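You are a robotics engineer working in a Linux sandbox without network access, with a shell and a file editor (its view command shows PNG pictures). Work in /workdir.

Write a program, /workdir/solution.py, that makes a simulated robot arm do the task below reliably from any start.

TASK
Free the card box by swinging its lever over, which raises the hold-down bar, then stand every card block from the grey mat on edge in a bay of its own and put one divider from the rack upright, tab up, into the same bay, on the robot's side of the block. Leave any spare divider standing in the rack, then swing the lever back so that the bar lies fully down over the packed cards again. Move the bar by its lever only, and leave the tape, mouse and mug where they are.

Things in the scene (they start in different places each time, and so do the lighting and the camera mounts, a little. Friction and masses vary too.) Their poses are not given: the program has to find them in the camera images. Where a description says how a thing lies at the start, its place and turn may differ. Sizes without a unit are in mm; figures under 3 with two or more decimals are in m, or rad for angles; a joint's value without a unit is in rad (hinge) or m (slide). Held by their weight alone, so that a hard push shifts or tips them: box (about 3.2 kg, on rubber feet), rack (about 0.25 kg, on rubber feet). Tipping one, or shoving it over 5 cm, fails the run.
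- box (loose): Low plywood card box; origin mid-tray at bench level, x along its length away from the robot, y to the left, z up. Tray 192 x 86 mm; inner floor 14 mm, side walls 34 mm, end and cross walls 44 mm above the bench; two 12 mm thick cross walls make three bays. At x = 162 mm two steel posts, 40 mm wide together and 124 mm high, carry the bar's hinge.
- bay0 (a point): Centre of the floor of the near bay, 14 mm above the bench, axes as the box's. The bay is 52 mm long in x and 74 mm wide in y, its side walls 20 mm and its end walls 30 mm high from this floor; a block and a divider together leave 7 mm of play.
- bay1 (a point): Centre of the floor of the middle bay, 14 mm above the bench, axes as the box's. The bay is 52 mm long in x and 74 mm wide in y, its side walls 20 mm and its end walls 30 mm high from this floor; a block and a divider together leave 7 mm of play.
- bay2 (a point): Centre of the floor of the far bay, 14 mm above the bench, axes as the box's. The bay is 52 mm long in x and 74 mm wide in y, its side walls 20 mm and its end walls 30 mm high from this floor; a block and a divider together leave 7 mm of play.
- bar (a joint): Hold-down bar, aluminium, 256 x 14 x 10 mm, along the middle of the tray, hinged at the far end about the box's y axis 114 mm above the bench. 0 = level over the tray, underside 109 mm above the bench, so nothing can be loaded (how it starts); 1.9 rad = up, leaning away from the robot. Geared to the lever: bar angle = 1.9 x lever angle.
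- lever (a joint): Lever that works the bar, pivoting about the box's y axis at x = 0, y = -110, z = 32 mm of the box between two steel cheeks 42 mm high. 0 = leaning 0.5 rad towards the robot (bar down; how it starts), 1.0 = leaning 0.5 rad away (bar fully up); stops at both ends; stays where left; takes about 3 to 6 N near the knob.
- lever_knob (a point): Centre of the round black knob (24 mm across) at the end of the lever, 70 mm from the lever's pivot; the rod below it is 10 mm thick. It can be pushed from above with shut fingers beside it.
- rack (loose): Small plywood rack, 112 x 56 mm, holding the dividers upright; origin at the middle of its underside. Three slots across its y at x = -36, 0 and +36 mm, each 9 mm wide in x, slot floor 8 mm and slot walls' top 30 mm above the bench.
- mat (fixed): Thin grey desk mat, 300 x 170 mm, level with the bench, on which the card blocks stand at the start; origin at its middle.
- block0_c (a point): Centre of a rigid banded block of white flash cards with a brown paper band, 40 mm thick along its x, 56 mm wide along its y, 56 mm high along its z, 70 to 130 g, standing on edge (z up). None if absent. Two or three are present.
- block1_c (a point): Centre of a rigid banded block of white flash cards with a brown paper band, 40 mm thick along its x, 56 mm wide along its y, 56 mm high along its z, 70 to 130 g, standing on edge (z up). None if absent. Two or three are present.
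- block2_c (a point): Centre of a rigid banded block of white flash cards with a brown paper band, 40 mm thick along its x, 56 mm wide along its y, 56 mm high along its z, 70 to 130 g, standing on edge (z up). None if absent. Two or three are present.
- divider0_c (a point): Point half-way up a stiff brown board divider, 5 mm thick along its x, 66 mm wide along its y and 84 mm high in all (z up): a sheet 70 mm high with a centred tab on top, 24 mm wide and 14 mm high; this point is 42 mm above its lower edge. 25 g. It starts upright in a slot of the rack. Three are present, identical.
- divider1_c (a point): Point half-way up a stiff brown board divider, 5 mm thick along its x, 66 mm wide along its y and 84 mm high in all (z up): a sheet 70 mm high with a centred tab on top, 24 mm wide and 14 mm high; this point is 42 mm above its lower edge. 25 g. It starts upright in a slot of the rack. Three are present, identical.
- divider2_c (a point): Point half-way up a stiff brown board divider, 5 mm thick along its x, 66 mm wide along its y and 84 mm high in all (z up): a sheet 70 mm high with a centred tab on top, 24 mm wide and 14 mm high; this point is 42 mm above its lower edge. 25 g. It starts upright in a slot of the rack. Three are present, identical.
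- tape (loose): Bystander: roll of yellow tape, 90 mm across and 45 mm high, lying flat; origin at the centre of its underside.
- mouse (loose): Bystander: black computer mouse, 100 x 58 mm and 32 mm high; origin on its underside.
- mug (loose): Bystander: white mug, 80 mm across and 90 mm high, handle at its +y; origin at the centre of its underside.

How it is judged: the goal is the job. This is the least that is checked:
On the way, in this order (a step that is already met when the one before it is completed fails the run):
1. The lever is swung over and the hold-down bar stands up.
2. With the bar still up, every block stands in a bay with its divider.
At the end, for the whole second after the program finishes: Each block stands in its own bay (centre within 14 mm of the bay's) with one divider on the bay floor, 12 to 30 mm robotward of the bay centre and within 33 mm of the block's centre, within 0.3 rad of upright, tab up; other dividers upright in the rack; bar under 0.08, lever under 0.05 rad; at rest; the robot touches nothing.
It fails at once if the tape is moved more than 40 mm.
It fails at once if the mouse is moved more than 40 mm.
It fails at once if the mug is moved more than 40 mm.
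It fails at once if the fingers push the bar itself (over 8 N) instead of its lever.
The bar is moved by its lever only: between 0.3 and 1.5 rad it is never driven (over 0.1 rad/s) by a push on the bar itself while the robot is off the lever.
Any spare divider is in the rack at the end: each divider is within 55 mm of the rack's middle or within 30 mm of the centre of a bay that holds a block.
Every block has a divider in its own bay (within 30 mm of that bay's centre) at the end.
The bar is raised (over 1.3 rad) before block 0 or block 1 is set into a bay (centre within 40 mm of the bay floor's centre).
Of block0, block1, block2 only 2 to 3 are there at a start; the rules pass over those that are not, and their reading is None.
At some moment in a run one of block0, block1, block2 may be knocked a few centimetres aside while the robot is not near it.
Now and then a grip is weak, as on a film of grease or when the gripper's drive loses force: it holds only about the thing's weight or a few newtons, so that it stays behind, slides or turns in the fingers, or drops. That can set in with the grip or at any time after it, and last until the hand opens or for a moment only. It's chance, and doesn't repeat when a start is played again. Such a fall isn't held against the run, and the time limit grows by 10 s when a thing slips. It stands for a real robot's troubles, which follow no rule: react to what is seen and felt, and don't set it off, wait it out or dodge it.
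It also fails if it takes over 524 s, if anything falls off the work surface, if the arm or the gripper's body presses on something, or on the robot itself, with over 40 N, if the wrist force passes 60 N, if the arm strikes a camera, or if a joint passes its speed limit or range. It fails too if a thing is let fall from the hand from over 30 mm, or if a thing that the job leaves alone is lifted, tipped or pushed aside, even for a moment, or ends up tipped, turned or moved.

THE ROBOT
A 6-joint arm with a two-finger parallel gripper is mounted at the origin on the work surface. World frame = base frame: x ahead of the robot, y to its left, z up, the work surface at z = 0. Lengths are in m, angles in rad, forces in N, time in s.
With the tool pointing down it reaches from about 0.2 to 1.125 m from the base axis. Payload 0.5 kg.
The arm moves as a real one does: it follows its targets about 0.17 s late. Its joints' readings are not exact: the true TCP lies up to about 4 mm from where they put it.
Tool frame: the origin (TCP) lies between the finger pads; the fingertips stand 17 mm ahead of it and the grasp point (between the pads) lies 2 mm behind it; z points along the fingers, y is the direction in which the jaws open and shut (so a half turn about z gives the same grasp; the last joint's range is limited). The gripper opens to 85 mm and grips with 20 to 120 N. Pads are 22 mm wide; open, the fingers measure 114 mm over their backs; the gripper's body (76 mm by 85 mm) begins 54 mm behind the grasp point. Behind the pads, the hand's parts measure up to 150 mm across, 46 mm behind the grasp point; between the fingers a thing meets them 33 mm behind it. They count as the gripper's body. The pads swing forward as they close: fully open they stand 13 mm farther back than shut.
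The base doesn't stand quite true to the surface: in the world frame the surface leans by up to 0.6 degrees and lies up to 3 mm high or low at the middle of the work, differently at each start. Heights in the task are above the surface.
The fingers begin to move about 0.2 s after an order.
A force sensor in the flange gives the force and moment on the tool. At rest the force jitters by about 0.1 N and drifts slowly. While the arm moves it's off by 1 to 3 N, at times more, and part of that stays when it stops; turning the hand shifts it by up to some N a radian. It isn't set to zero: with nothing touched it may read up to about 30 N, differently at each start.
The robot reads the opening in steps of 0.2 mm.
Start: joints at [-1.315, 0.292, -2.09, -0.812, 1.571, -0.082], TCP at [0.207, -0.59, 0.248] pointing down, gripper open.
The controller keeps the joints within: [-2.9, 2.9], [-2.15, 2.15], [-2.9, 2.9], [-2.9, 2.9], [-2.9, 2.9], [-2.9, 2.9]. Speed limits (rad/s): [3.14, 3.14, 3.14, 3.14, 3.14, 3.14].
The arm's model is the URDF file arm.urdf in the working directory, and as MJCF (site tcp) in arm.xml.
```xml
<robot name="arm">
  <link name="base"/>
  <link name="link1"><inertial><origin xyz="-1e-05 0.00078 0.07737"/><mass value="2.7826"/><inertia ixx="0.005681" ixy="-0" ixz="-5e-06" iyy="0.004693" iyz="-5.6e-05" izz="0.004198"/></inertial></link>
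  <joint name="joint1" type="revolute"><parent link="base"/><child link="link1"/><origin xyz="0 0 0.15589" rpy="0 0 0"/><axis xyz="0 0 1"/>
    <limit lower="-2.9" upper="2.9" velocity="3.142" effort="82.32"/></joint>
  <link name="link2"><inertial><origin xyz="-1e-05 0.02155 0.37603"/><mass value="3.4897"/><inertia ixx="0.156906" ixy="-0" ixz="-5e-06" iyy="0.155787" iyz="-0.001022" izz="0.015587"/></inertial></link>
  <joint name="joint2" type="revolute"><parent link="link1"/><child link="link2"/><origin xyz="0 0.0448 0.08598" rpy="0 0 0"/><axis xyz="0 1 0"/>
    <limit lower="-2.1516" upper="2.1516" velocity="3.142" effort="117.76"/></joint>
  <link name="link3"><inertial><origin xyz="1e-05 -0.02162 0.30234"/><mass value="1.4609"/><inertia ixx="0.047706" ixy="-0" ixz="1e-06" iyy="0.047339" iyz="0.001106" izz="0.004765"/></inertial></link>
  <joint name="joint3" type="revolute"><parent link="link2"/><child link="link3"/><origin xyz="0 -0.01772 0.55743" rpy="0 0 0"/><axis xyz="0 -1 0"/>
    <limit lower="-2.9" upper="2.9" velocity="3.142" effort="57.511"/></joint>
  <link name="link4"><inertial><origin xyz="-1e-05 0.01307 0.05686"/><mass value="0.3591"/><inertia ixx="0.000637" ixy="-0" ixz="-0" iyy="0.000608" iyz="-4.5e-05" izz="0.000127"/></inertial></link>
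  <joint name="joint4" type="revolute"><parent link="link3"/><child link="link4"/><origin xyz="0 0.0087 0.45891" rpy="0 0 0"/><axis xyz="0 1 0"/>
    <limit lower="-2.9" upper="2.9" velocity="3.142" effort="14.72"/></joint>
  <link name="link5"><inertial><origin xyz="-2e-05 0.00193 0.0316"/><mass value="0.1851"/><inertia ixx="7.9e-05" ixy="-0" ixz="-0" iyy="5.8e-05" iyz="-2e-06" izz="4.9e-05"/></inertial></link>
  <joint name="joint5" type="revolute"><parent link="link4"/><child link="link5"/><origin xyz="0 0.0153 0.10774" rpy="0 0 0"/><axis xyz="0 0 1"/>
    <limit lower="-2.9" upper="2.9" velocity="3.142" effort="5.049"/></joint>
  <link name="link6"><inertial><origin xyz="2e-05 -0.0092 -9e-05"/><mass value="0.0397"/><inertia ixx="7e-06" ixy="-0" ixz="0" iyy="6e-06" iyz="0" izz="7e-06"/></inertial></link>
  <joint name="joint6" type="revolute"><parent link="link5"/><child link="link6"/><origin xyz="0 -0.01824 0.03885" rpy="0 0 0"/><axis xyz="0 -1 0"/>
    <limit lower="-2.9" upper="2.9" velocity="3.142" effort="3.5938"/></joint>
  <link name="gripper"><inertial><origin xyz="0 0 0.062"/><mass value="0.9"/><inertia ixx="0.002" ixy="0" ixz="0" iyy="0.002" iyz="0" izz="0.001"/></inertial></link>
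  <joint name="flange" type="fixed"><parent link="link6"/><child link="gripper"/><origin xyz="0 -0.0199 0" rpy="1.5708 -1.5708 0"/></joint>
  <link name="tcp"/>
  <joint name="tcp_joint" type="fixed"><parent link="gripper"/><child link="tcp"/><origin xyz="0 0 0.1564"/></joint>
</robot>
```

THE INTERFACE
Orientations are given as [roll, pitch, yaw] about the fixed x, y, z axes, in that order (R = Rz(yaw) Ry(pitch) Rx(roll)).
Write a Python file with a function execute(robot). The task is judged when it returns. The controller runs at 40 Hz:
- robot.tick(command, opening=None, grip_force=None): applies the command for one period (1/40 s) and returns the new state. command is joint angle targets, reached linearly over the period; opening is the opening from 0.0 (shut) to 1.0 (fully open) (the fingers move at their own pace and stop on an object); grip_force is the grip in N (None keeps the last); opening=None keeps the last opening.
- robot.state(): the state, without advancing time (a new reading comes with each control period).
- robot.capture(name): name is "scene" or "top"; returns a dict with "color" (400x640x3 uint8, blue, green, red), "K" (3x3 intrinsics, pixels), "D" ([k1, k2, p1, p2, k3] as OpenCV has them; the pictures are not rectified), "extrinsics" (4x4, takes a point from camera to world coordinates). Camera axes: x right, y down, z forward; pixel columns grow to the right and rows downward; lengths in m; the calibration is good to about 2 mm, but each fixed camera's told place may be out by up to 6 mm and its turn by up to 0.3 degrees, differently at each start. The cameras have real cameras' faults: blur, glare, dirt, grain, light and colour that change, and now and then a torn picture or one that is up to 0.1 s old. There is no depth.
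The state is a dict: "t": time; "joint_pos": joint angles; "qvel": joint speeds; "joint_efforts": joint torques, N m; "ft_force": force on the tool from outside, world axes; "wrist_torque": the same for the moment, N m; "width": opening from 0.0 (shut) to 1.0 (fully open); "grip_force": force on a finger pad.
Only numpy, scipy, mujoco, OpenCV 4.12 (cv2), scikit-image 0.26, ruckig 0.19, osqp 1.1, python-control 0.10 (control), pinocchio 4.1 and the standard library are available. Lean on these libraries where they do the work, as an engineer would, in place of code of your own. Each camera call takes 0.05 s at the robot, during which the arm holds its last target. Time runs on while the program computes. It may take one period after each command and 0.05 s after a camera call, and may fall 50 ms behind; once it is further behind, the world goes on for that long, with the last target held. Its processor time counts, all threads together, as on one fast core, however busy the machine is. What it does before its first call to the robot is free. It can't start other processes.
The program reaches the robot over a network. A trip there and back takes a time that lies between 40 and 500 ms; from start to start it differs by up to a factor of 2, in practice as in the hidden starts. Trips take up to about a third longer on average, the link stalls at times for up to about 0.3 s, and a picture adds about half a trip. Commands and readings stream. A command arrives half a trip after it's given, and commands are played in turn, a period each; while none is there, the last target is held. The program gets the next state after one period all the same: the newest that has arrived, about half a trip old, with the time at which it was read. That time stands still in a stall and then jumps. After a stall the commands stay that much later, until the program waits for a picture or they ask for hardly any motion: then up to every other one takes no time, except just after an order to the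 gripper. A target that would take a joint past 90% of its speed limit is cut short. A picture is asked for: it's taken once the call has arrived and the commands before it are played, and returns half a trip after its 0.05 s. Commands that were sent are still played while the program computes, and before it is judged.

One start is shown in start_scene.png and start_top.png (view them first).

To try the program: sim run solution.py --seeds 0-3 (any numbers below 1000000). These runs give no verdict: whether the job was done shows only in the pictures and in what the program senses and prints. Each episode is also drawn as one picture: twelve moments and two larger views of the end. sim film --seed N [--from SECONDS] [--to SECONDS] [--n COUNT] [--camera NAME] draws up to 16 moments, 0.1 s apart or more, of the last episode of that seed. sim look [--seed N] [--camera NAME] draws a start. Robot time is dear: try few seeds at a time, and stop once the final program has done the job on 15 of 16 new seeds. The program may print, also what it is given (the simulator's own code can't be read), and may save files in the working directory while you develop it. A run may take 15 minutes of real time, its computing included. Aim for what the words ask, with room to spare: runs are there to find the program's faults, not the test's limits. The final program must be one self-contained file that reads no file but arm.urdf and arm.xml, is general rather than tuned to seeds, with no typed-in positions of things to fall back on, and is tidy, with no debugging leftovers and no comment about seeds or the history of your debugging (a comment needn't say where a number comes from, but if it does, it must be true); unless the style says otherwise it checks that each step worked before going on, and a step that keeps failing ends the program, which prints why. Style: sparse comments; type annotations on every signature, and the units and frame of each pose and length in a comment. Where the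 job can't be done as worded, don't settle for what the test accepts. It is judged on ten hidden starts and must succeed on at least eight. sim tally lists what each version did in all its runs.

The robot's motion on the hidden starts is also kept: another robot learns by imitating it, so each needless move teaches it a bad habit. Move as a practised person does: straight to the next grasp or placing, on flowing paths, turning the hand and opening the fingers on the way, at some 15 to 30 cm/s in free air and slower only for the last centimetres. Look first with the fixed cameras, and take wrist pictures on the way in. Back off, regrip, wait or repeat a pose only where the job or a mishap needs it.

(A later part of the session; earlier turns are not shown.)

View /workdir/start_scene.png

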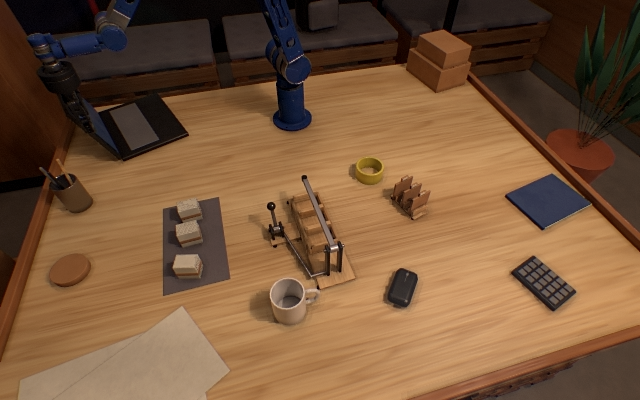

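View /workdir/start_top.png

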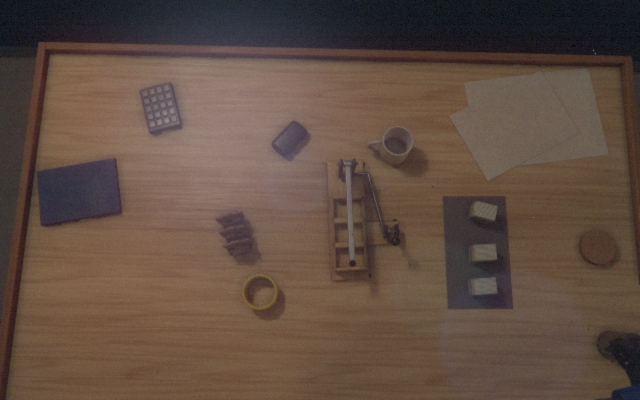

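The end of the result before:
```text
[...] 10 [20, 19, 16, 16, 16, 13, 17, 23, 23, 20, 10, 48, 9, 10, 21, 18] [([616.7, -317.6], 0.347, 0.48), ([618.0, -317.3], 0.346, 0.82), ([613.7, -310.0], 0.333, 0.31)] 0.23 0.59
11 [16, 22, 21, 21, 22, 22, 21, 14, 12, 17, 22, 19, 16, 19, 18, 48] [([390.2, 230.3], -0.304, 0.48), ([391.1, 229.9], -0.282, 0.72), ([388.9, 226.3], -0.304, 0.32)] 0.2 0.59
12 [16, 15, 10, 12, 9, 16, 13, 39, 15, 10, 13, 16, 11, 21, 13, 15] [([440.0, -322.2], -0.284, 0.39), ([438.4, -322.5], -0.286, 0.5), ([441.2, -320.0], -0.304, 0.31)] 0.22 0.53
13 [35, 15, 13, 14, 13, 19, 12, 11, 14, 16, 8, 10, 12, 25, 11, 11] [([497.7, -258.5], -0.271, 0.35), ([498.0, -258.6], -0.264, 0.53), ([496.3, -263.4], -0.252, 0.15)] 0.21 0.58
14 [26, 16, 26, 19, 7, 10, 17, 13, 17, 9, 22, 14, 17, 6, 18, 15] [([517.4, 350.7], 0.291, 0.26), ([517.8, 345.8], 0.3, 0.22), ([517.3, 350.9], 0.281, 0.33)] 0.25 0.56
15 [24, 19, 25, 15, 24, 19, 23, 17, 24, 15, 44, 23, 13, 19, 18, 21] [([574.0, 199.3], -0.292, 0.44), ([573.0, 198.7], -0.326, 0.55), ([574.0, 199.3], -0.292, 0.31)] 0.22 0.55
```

```bash
cd /workdir/dev; python - <<'E'
s=open('vis.py').read()
s=s.replace('''def search(views: Sequence[View], lines: dict[float, list[tuple[float, ...]]], yaws: Array, count: int) -> list[Array]:''','''def area(frame: Array, x: tuple[float, float], y: tuple[float, float]) -> Array:
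    """Grid cells within the ranges (mm) of `frame`."""
    gx, gy = np.meshgrid(GRID_X, GRID_Y, indexing="ij")
    p = local(frame, np.stack([gx, gy, 0 * gx], -1)) / MM
    return (x[0] < p[..., 0]) & (p[..., 0] < x[1]) & (y[0] < p[..., 1]) & (p[..., 1] < y[1])


def summits(field: Array, count: int, apart: int) -> list[tuple[int, int]]:
    field, found = field.copy(), []
    for _ in range(count):
        i, j = np.unravel_index(field.argmax(), field.shape)
        found.append((int(i), int(j)))
        field[max(0, i - apart):i + apart + 1, max(0, j - apart):j + apart + 1] = -np.inf
    return found


def search(views: Sequence[View], lines: dict[float, list[tuple[float, ...]]], yaws: Array, count: int,
           allowed: Array | bool = True) -> list[Array]:''')
a=s.index('    best, found = totals.max(0)'); b=s.index('\n\ndef align')
s=s[:a]+'''    return [pose((GRID_X[i], GRID_Y[j], 0), yaws[totals[:, i, j].argmax()])
            for i, j in summits(np.where(allowed, totals.max(0), -np.inf), count, 6)]
'''+s[b:]
s=s.replace(", field\n","\n")
s+='''

RACK_LINES = {78: [(x + side, -33, x + side, 33) for x in (-36, 0, 36) for side in (-2.5, 2.5)],
              30: [(x + side, -25, x + side, 25) for x in (-36, 0, 36) for side in (-9.5, 9.5)],
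              8: [(x, -25, x, 25) for x in (-56, 56)]}


def slot_pose(slot: int) -> Array:
    """A divider standing in a slot, rack frame."""
    return pose((SLOT_X[slot], 0, 50 * MM))


def filled_rack(slots: Sequence[int]) -> list[Part]:
    return RACK + [part for slot in slots for part in placed(DIVIDER, slot_pose(slot))]


def find_rack(views: Sequence[View], allowed: Array, blockers: Sequence[Part]) -> Fit:
    parts = filled_rack(range(3))
    guesses = search(views, RACK_LINES, np.arange(-1.5, 1.6, 0.1), 10, allowed)
    best = max((fit(views, parts, g, flat(5 * MM, 0.05), blockers) for g in guesses), key=lambda f: f.quality)
    beside = [best.frame @ pose((x, 0, 0)) for x in (*SLOT_X, -12 * MM, 12 * MM)]
    return max((fit(views, parts, g, flat(4 * MM, 0.04), blockers, 1500) for g in beside), key=lambda f: f.quality)


def top_colour(view: View, block: Array, blockers: Sequence[Part]) -> Array:
    """Log colour of a resting block's upper face; NaN if it is hidden."""
    offsets = np.array(list(itertools.product((-12 * MM, 0, 12 * MM), repeat=2)))
    points = np.hstack([block[:2, 3] + offsets, np.full((9, 1), 2 * block[2, 3])])
    seen = ~hidden(points, view.eye, blockers)
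    return view.sample(view.project(points))[seen].mean(0) if seen.any() else np.full(3, np.nan)


def block_guesses(views: Sequence[View], allowed: Array, count: int) -> list[Array]:
    """Places (x, y in m, bench frame) that are pale on a darker or yellower ground."""
    blobs = []
    for view in views:
        blue = plan(view, 50 * MM)[..., 0]
        blobs.append(cv2.GaussianBlur(blue, (0, 0), 4) - cv2.GaussianBlur(blue, (0, 0), 11))
    return [np.array([GRID_X[i], GRID_Y[j]]) for i, j in summits(np.where(allowed, np.mean(blobs, 0), -np.inf), count, 12)]
'''
open('vis.py','w').write(s)
E
cat > t2.py <<'E'
from common import *
from vis import *
import time
al=pickle.load(open('al.pkl','rb'))
res={};ims=[];bl={}
for i in range(16):
    d=load(i); V=[View(d[n][0],f) for n,f in zip(('scene','top'),al[i,0][0])]
    _,W,B,MT=al[i,0]; blk=placed(TRAY+moving_parts(0),B)
    t=time.process_time()
    b=find_rack(V,~area(B,(-150,230),(-160,80))&~area(MT,(-180,180),(-115,115)),blk); t1=time.process_time()
    res[i]=b.frame
    G=block_guesses(V,area(MT,(-170,170),(-105,105)),5)
    F=[max((fit(V,BLOCK,pose((*g,.028),y),flat(.006,.2),blk) for y in np.arange(-1.5,1.6,.5)),key=lambda f:f.quality) for g in G]
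    bl[i]=[f.frame for f in F if f.quality>.45]
    print(i,np.round(b.frame[:2,3]*1e3,1),round(b.quality,2),[(round(f.quality,2),round(heading(f.frame),2),np.round(local(MT,f.frame[:3,3])[:2]*1e3).tolist()) for f in F],round(t1-t,2),round(time.process_time()-t1,2))
    for k,n in enumerate(('scene','top')):
        ims.append(crop(d[n][0],V[k],[(filled_rack(range(3)),b.frame)],apply(b.frame,[0,0,.04]),30,4))
        ims.append(crop(d[n][0],V[k],[(BLOCK,F[0].frame)],F[0].frame[:3,3],20,6))
sheet(ims,8)
pickle.dump((res,bl),open('rack.pkl','wb'))
E
export OMP_NUM_THREADS=1; python t2.py; cd ..; python -c "
import mujoco,numpy as np
m=mujoco.MjModel.from_xml_path('arm.xml');d=mujoco.MjData(m);d.qpos[:]=[-1.315, 0.292, -2.09, -0.812, 1.571, -0.082];mujoco.mj_forward(m,d);print(d.site_xpos,d.site_xmat.reshape(3,3).round(3))"
```

View /tmp/m.png

```text
0 [ 427.2 -280.6] 0.42 [(1.06, -0.41, [1.0, -8.0]), (0.9, 0.1, [-100.0, 9.0]), (0.79, -0.06, [79.0, 7.0]), (0.26, -1.77, [-123.0, -114.0]), (0.29, -0.42, [-81.0, -121.0])] 0.9 0.37
1 [ 578.3 -246.8] 0.51 [(1.05, 0.18, [83.0, -0.0]), (1.05, 0.06, [-3.0, -12.0]), (0.51, 1.72, [145.0, -78.0]), (0.89, -0.34, [-81.0, -8.0]), (0.32, -1.37, [77.0, -107.0])] 1.18 0.47
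2 [ 424.  -422.7] 0.34 [(1.0, -0.2, [88.0, 15.0]), (0.99, -0.21, [5.0, -5.0]), (0.9, 0.19, [-84.0, -3.0]), (0.24, 1.15, [-72.0, -119.0]), (0.35, -0.29, [-112.0, -94.0])] 1.15 0.52
3 [ 592.4 -313.4] 0.44 [(0.92, -0.1, [-86.0, 10.0]), (1.04, -0.28, [3.0, 8.0]), (0.81, 0.25, [99.0, -8.0]), (0.27, -1.55, [-67.0, -66.0]), (0.3, 1.73, [-119.0, -73.0])] 1.15 0.47
4 [ 505.4 -222.1] 0.57 [(0.91, 0.16, [9.0, -13.0]), (0.89, 0.01, [97.0, 7.0]), (0.85, 0.32, [-81.0, 19.0]), (0.27, -0.09, [99.0, 37.0]), (0.12, -0.01, [157.0, 71.0])] 0.9 0.34
5 [536.6 217.5] 0.4 [(0.81, -0.02, [82.0, 16.0]), (0.89, -0.07, [-0.0, 7.0]), (0.37, -1.08, [165.0, -98.0]), (0.3, -1.66, [77.0, 66.0]), (0.2, 1.47, [159.0, 69.0])] 0.85 0.39
6 [580.4 363.4] 0.38 [(0.79, 0.03, [79.0, -12.0]), (0.86, -0.4, [-78.0, 14.0]), (0.12, -0.08, [125.0, 58.0]), (0.19, -0.08, [127.0, -58.0]), (0.3, 0.12, [84.0, -37.0])] 0.93 0.42
7 [ 489.4 -254.2] 0.49 [(1.02, -0.34, [7.0, 5.0]), (1.05, 0.14, [-89.0, -0.0]), (1.12, -0.45, [80.0, 5.0]), (0.41, -1.67, [-122.0, -68.0]), (0.4, -0.15, [-170.0, -54.0])] 1.19 0.56
8 [514.6 286.9] 0.4 [(0.82, -0.63, [79.0, -6.0]), (0.67, -0.49, [-95.0, 12.0]), (0.1, 0.36, [101.0, 95.0]), (0.05, 0.28, [-23.0, 2.0]), (0.22, -0.42, [-98.0, -41.0])] 1.24 0.52
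9 [564.9 363.1] 0.41 [(0.93, 0.03, [95.0, 19.0]), (0.91, -0.33, [5.0, -7.0]), (0.27, 1.37, [82.0, 71.0]), (0.1, 1.35, [-75.0, -91.0]), (0.22, -1.7, [-74.0, 111.0])] 1.19 0.55
10 [ 616.8 -317.4] 0.48 [(1.06, -0.29, [6.0, -15.0]), (1.08, -0.33, [-82.0, 12.0]), (0.2, 1.47, [130.0, -114.0]), (0.14, 1.75, [-150.0, -121.0]), (0.16, 1.47, [-123.0, -115.0])] 1.2 0.54
11 [390.1 230.4] 0.48 [(0.95, -0.36, [80.0, 2.0]), (0.94, 0.05, [-1.0, 12.0]), (0.68, -0.18, [-94.0, -15.0]), (0.07, -1.78, [8.0, -87.0]), (0.15, 1.31, [-36.0, -105.0])] 1.03 0.39
12 [ 439.6 -322.1] 0.38 [(0.98, 0.38, [10.0, -10.0]), (0.94, 0.03, [99.0, 16.0]), (1.07, 0.26, [-94.0, -4.0]), (0.31, 0.61, [16.0, -34.0]), (0.15, -1.28, [-83.0, -115.0])] 0.99 0.46
13 [ 497.8 -258.5] 0.35 [(0.91, 0.01, [94.0, 19.0]), (0.95, -0.26, [-9.0, 13.0]), (0.22, 1.46, [-119.0, -97.0]), (0.3, -0.12, [-169.0, 4.0]), (0.18, 0.04, [80.0, -70.0])] 0.96 0.38
14 [517.3 350.8] 0.26 [(1.06, 0.06, [98.0, 2.0]), (1.18, -0.03, [4.0, 19.0]), (0.22, -0.03, [85.0, 112.0]), (0.25, -0.23, [53.0, 117.0]), (0.26, -1.58, [-44.0, 104.0])] 0.83 0.37
15 [574.  199.4] 0.44 [(1.29, 0.15, [-77.0, -20.0]), (1.04, 0.41, [99.0, -2.0]), (0.24, -0.59, [-26.0, 112.0]), (0.33, -0.91, [15.0, 108.0]), (0.25, -0.28, [52.0, 67.0])] 0.94 0.54
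[[ 0.20714359 -0.59001582  0.24851757]] [[ 0.331 -0.943  0.   ]
 [-0.943 -0.331 -0.001]
 [ 0.001 -0.    -1.   ]]
```

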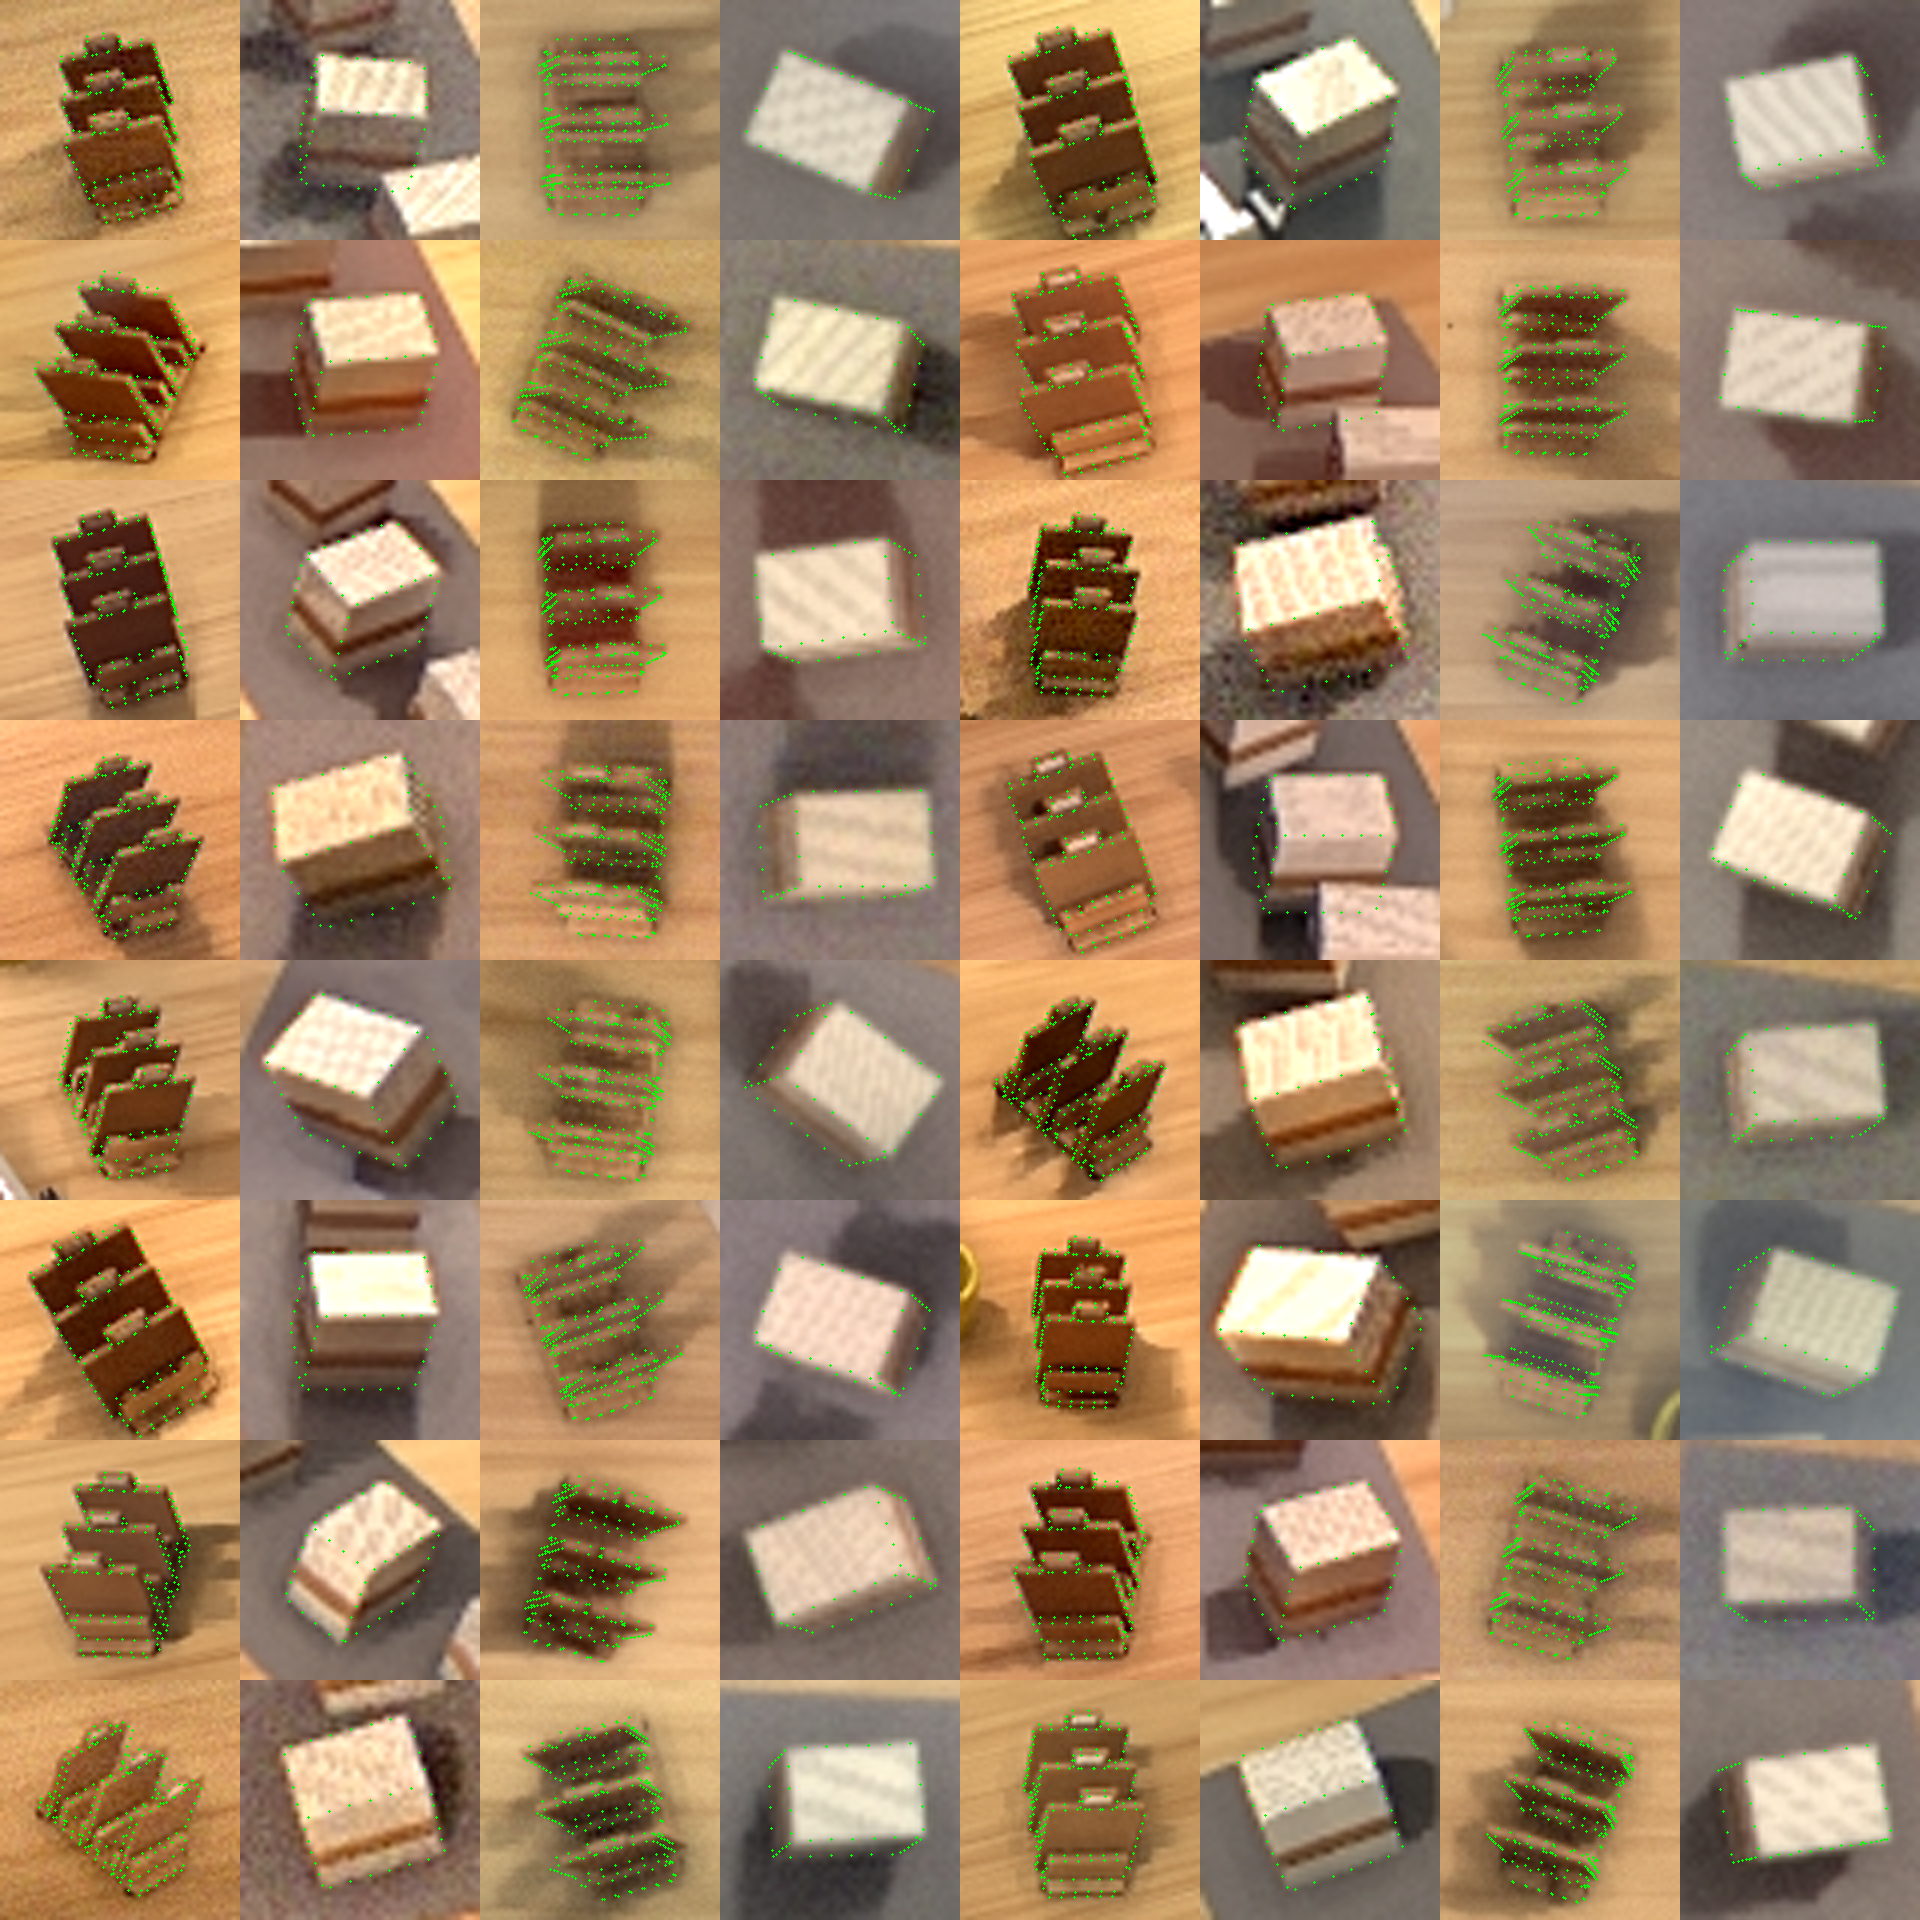

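```bash
cd /workdir/dev; cat > mot.py <<'E'


# ---------------------------------------------------------------- the arm
# A hand pose has its origin at the TCP, x along the jaws' travel and z back along the fingers.

RATE = 40  # Hz
FAST = 0.28  # m/s
ACCELERATION = 0.9  # m/s^2
TURN_SCALE = 0.2  # m of path that count as much as 1 rad
STROKE = 85 * MM
TOOL_IN_HAND = np.array([[0.0, -1, 0], [-1, 0, 0], [0, 0, -1]])


class Failure(Exception):
    """A step that cannot be done."""


@dataclass
class Way:
    """A waypoint: hand pose in the bench frame, speed towards it in m/s, radius in m of its rounded corner."""
    hand: Array
    speed: float = FAST
    blend: float = 40 * MM
    gap: float | None = None  # m; ordered of the fingers on setting off towards it


@dataclass
class Reading:
    time: float  # s
    hand: Array  # pose, bench frame
    force: Array  # N, world axes
    torque: Array  # N m, world axes
    gap: float  # m
    grip: float  # N


def trajectory(start: Array, ways: Sequence[Way]) -> list[tuple[Array, int]]:
    """One hand pose per period along the rounded path, with the index of the waypoint ahead."""
    base = Rotation.from_matrix(start[:3, :3])
    nodes = np.array([[*h[:3, 3], *(Rotation.from_matrix(h[:3, :3]) * base.inv()).as_rotvec() * TURN_SCALE]
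                      for h in (start, *(way.hand for way in ways))])
    legs = np.diff(nodes, axis=0)
    lengths = np.linalg.norm(legs, axis=1) + 1e-9
    chunks, owners, here = [nodes[:1]], [0], nodes[0]
    for i, way in enumerate(ways):
        last = i == len(ways) - 1
        left = np.linalg.norm(nodes[i + 1] - here)
        before = 0.0 if last else min(way.blend, left if i == 0 else min(left, lengths[i] / 2))
        after = 0.0 if last else min(way.blend, lengths[i + 1] / (1 if i == len(ways) - 2 else 2))
        entry = nodes[i + 1] - legs[i] / lengths[i] * before
        leave = entry if last else nodes[i + 1] + legs[i + 1] / lengths[i + 1] * after
        count = int(np.linalg.norm(entry - here) / (0.5 * MM)) + 3
        t = np.linspace(0, 1, 2 * int((before + after) / MM) + 3)[1:, None]
        chunks += [np.linspace(here, entry, count)[1:], (1 - t) ** 2 * entry + 2 * t * (1 - t) * nodes[i + 1] + t * t * leave]
        owners += [i] * (count - 1 + len(t) // 2) + [i + (not last)] * (len(t) // 2)
        here = leave
    points = np.vstack(chunks)
    keep = np.r_[True, np.linalg.norm(np.diff(points, axis=0), axis=1) > 1e-7]
    points, owner = points[keep], np.array(owners)[keep]
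    if len(points) < 3:
        return [(ways[-1].hand, len(ways) - 1)]
    step = np.linalg.norm(np.diff(points, axis=0), axis=1)
    bend = np.linalg.norm(np.diff(np.diff(points, axis=0) / step[:, None], axis=0), axis=1) / np.maximum(step[1:], 0.5 * MM)
    limit = np.r_[0, np.minimum(np.array([way.speed for way in ways])[owner[1:-1]] ** 2, ACCELERATION / (bend + 1e-6)), 0]
    room = 2 * ACCELERATION * np.r_[0, np.cumsum(step)]
    speed = np.sqrt(np.maximum(0, np.minimum(np.minimum.accumulate(limit - room) + room,
                                             np.minimum.accumulate((limit + room)[::-1])[::-1] - room)))
    times = np.r_[0, np.cumsum(2 * step / (speed[1:] + speed[:-1] + 1e-6))]
    ticks = np.arange(-3, times[-1] * RATE + 5) / RATE
    samples = np.stack([np.convolve(np.interp(ticks, times, column), np.ones(5) / 5, "valid") for column in points.T], 1)
    poses = np.tile(np.eye(4), (len(samples), 1, 1))
    poses[:, :3, :3] = (Rotation.from_rotvec(samples[:, 3:] / TURN_SCALE) * base).as_matrix()
    poses[:, :3, 3] = samples[:, :3]
    return list(zip(poses, owner[np.minimum(np.searchsorted(times, ticks[2:-2]), len(owner) - 1)]))


class Arm:
    """Streams hand poses given in the bench frame and keeps the readings that come back."""

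    def __init__(self, robot: Any) -> None:
        self.robot = robot
        self.model = mujoco.MjModel.from_xml_path("arm.xml")
        self.data = mujoco.MjData(self.model)
        self.joints = np.array(robot.state()["joint_pos"], float)
        self.bench = np.eye(4)  # pose of the bench frame as the joints' readings have it
        self.gap, self.grip = STROKE, 40.0  # m and N, as last ordered
        self.log: list[Reading] = []

    @property
    def hand(self) -> Array:
        """The pose last ordered."""
        return self.forward(self.joints)

    def forward(self, joints: Array) -> Array:
        self.data.qpos[:] = joints
        mujoco.mj_kinematics(self.model, self.data)
        world = np.eye(4)
        world[:3, :3] = self.data.site_xmat[0].reshape(3, 3) @ TOOL_IN_HAND.T
        world[:3, 3] = self.data.site_xpos[0]
        return np.linalg.solve(self.bench, world)

    def inverse(self, hand: Array, joints: Array) -> Array | None:
        """The joint angles next to `joints` that give the pose; None if there are none within the limits."""
        jacobian = np.zeros((6, 6))
        for _ in range(30):
            now = self.forward(joints)
            error = np.r_[hand[:3, 3] - now[:3, 3], cv2.Rodrigues(hand[:3, :3] @ now[:3, :3].T)[0].ravel()]
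            if np.abs(error).max() < 2e-5:
                return joints if (np.abs(joints) < self.model.jnt_range[:, 1] - 0.04).all() else None
            mujoco.mj_comPos(self.model, self.data)
            mujoco.mj_jacSite(self.model, self.data, jacobian[:3], jacobian[3:], 0)
            step = np.linalg.solve(jacobian.T @ jacobian + 1e-5 * np.eye(6), jacobian.T @ error)
            joints = joints + step / max(1.0, np.abs(step).max() / 0.4)
        return None

    def tick(self) -> None:
        state = self.robot.tick(self.joints, opening=self.gap / STROKE, grip_force=self.grip)
        if not self.log or state["t"] > self.log[-1].time:
            self.log.append(Reading(state["t"], self.forward(state["joint_pos"]), np.array(state["ft_force"]),
                                    np.array(state["wrist_torque"]), state["width"] * STROKE, state["grip_force"]))

    def hold(self, seconds: float, until: Callable[[], bool] | None = None) -> bool:
        for _ in range(round(seconds * RATE)):
            self.tick()
            if until and until():
                return True
        return False

    def move(self, ways: Sequence[Way], until: Callable[[], bool] | None = None) -> bool:
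        """Follow the waypoints; returns True if `until` cut the move short."""
        for hand, index in trajectory(self.hand, ways):
            joints = self.inverse(hand, self.joints)
            if joints is None or np.abs(joints - self.joints).max() > 2.8 / RATE:
                raise Failure(f"the hand cannot be brought to {np.round(hand[:3, 3], 3)} m")
            self.joints = joints
            if ways[index].gap is not None:
                self.gap = ways[index].gap
            self.tick()
            if until and until():
                return True
        return False
E
cat > rec.py <<'E'


import pickle as _p, hashlib as _h
class _Rec:
    def __init__(s,r): s.r=r; s.T=[]; s.C=[]; s.marks=[]
    def state(s): return s.r.state()
    def tick(s,c,opening=None,grip_force=None):
        st=s.r.tick(c,opening=opening,grip_force=grip_force); s.T.append((np.array(c),opening,st)); return st
    def capture(s,n):
        c=s.r.capture(n); s.C.append((len(s.T),n,c)); return c
_exec=execute
DBG={}
def execute(robot):
    global REC
    REC=r=_Rec(robot)
    np.set_printoptions(precision=1,suppress=True,linewidth=200)
    try: _exec(r)
    finally:
        h=_h.md5(np.array([c for _,n,c in r.C if n=='top'][0]['extrinsics']).tobytes()).hexdigest()[:6]
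        print('id',h)
        _p.dump((r.T,r.C,DBG),open(f'dev/data/r_{h}.pkl','wb'))
E
cat > probe.py <<'E'


def execute(robot):
    arm=Arm(robot)
    V=[View(robot.capture(n)) for n in ('scene','top')]
    M=TRAY+moving_parts(0)
    b=locate(V,M,search(V,BOX_LINES,np.arange(-0.7,0.71,0.035),3))
    m=locate(V,MAT,search(V,MAT_LINES,np.arange(-0.7,0.71,0.035),2))
    W,(B,MT)=align(V,[(M,[f.frame for f in b]),(MAT,[f.frame for f in m])],[])
    arm.bench=W; blk=placed(M,B)
    R=find_rack(V,~area(B,(-150,230),(-160,80))&~area(MT,(-180,180),(-115,115)),blk).frame
    G=block_guesses(V,area(MT,(-170,170),(-105,105)),4)
    F=[max((fit(V,BLOCK,pose((*g,.028),y),flat(.006,.2),blk) for y in np.arange(-1.,1.1,.5)),key=lambda f:f.quality) for g in G]
    bl=[f.frame for f in F if f.quality>.6]
    DBG.update(W=W,B=B,R=R,bl=bl,cams=[v.frame for v in V],marks=[],hands=[])
    def mark(s): DBG['marks'].append((s,len(REC.T))); print(s,round(arm.log[-1].time,2))
    def snap(both=False):
        arm.hold(.35); robot.capture('scene'); DBG['hands'].append(arm.hand)
        if both: robot.capture('top'); DBG['hands'].append(arm.hand)
    def at(fr,x,y,z): return fr@pose((x*MM,y*MM,z*MM))
    def touch(target,speed,d,thr):
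        f0=np.mean([r.force for r in arm.log[-4:]],0)
        c=lambda:(arm.log[-1].force-f0)@d<-thr
        hit=arm.move([Way(target,speed)],c) or arm.hold(.7,c)
        h=arm.log[-1].hand
        print(' touch',hit,local(B,h[:3,3])*1e3,local(B,arm.hand[:3,3])*1e3)
        arm.hold(.8)
        print('   then',local(B,arm.log[-1].hand[:3,3])*1e3,arm.log[-1].force-f0)
        return h
    ex=B[:3,0]; ez=np.array([0,0,-1.])
    def lev(a,side): return B@pose(knob_point(a)+[side*.018,0,.002])
    arm.move([Way(at(arm.hand,0,0,0)),Way(at(B,-34,-110,170),gap=.06),Way(at(B,-34,-110,130))]); snap(True); mark('above')
    arm.move([Way(at(B,-34,-110,96),.08)]); arm.hold(.7); mark('down')
    arm.move([Way(lev(a,1),.04) for a in np.linspace(0,.8,6)]); arm.hold(.7); mark('swung')
    h=touch(at(lev(1,1),10,0,0),.008,ex,4); 
    arm.move([Way(at(h,-8,0,0),.05,.002),Way(at(h,-8,0,80))]); mark('lever')
    for k,P in zip((2,1,0),bl):
        top=at(P,0,0,28+120)
        arm.move([Way(pose((*arm.hand[:2,3],.18),heading(arm.hand))),Way(top),Way(at(P,0,0,28+60))]); snap()
        arm.move([Way(at(P,0,0,28+15)),Way(at(P,0,0,28-2),.06)]); mark('grasp')
        arm.gap=0; arm.hold(1.6); print(' gap',arm.log[-1].gap,arm.log[-1].grip)
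        x=BAY_X[k]*1e3
        arm.move([Way(at(P,0,0,28+125)),Way(at(B,x,0,180)),Way(at(B,x,0,62+54))]); snap(k==2); mark('hover')
        h=touch(at(B,x,0,14+54+10),.03,ez,4) 
        arm.move([Way(at(B,x,0,14+54+6),.02)]); arm.hold(.5); mark('in')
        h=touch(at(B,x+16,0,14+54+6),.006,ex,3); mark('wall')
        xw=local(B,h[:3,3])[0]*1e3
        arm.move([Way(at(B,xw-1,0,14+54+6),.02)]); arm.hold(.7)
        h=touch(at(B,xw-1,0,14+54-8),.006,ez,3); mark('floor')
        arm.move([Way(h,.02)]); arm.gap=.048; arm.hold(1); mark('open')
        arm.move([Way(at(h,0,0,100))]); arm.gap=.06
        if k==2: xw2=xw-x; break
    P=R@slot_pose(2); x=BAY_X[2]*1e3+xw2-26
    arm.move([Way(pose((*arm.hand[:2,3],.18),heading(arm.hand)),gap=.02),Way(at(P,0,0,130)),Way(at(P,0,0,42+40))]); snap()
    arm.move([Way(at(P,0,0,42-3),.06)]); arm.hold(.6); mark('grasp')
    arm.gap=0; arm.hold(1.6); print(' gap',arm.log[-1].gap,arm.log[-1].grip)
    arm.move([Way(at(P,0,0,42+30),.06),Way(at(P,0,0,150)),Way(at(B,x,0,200)),Way(at(B,x,0,80+81))]); snap(); mark('hover')
    h=touch(at(B,x,0,14+81+8),.02,ez,3); mark('in')
    h=touch(at(B,x,0,14+81-8),.006,ez,3); mark('floor')
    arm.move([Way(h,.02)]); arm.gap=.018; arm.hold(1); mark('open')
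    arm.move([Way(at(h,0,0,100)),Way(at(B,0,-200,250))]); snap(True)
E
cat vis.py mot.py probe.py rec.py > p.py; cd ..; sim run dev/p.py --seeds 0
```

```text
seed 0: ran (60.88 s, 1.64 s of it while the program computed)
  peaks (forces smoothed over 0.04 s; joint_speed as a share of its limit): {'wrist_N': 31.01, 'joint_speed': 0.28}
  printed:
    above 5.76
    down 8.28
    swung 10.97
     touch True [  50.4 -109.9   97.6] [  56.1 -110.    96.7]
       then [  51.  -109.9   96.2] [-15.8   3.5  17.4]
    lever 15.06
    grasp 18.94
     gap 0.038817330210772834 40.44205069541931
    hover 23.05
     touch False [64.  -0.4 78.1] [64. -0. 78.]
       then [64.1 -0.4 78.1] [ 1.2 -0.3 -0.9]
    in 28.24
     touch True [68.   1.  73.4] [74.2 -0.  74. ]
       then [68.4  1.1 71.6] [-10.7   2.4   5.2]
    wall 30.88
     touch True [67.1 -0.4 68.7] [67. -0. 65.]
       then [67.8 -0.2 68.5] [-9.2 -1.4 24.5]
    floor 34.39
    open 35.84
    grasp 40.9
     gap 0.004976580796252928 3.3045120164752007
    hover 45.42
     touch False [ 42.    0.2 103. ] [ 42.  -0. 103.]
       then [ 42.    0.2 103.1] [ 0.2 -0.2  0.8]
    in 50.67
     touch False [42.   0.1 87. ] [42. -0. 87.]
       then [42.   0.1 87. ] [-0.5  0.1  0.2]
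    floor 55.05
    open 56.2
    id a3eff1
seed 0 drawn, picture: /workdir/pics/film_17_0.png
1 run
```

View /workdir/pics/film_17_0.png

```bash
cd /workdir/dev; python -c "import matplotlib" ; cat > pl.py <<'E'
from common import *
import sys,os
os.chdir('/workdir'); sys.path.insert(0,'dev')
def plot(series,t,path='/tmp/pl.png',W=1900,H=190,marks=()):
    rows=[]
    for name,Y in series:
        im=np.full((H,W,3),255,np.uint8); Y=np.array(Y,float).reshape(len(t),-1); lo,hi=Y.min(),Y.max()+1e-6
        X=((t-t[0])/(t[-1]-t[0])*(W-70)+60)
        for s in range(int(t[0])+1,int(t[-1])+1):
            x=int((s-t[0])/(t[-1]-t[0])*(W-70)+60); cv2.line(im,(x,0),(x,H),(230,230,230)); cv2.putText(im,str(s),(x,H-2),0,.35,(0,0,0))
        for v in np.linspace(lo,hi,5):
            y=int(H-12-(v-lo)/(hi-lo)*(H-24)); cv2.line(im,(60,y),(W,y),(230,230,230)); cv2.putText(im,f'{v:.2f}',(0,y+3),0,.38,(0,0,0))
        for y,c in zip(Y.T,[(0,0,255),(0,160,0),(255,0,0),(0,0,0)]):
            cv2.polylines(im,[np.stack([X,H-12-(y-lo)/(hi-lo)*(H-24)],1).astype(np.int32)],False,c,1,cv2.LINE_AA)
        cv2.putText(im,name,(70,14),0,.5,(0,0,0)); rows.append(im)
    cv2.imwrite(path,np.vstack(rows))
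if __name__=='__main__':
    from p import *
    T,C,D=pickle.load(open(f'dev/data/r_{sys.argv[1]}.pkl','rb'))
    class R:
        def state(s): return T[0][2]
    a=Arm(R()); a.bench=D['W']; t0,t1=map(float,sys.argv[2:4])
    T=[x for x in T if t0<x[2]['t']<t1]; t=np.array([x[2]['t'] for x in T])
    P=np.array([local(D['B'],a.forward(x[2]['joint_pos'])[:3,3]) for x in T])*1e3; Q=np.array([local(D['B'],a.forward(x[0])[:3,3]) for x in T])*1e3
    F=np.array([x[2]['ft_force'] for x in T])@D['B'][:3,:3]; M=np.array([x[2]['wrist_torque'] for x in T])@D['B'][:3,:3]
    plot([('xyz'[i]+' meas(red) cmd',np.c_[P[:,i],Q[:,i]]) for i in range(3)]+[('F',F-F[0]),('M',M-M[0]),('gap',[[x[2]['width']*85,x[1]*85] for x in T]),('grip',[x[2]['grip_force'] for x in T])],t)
E
python pl.py a3eff1 3 61
```

View /tmp/pl.png

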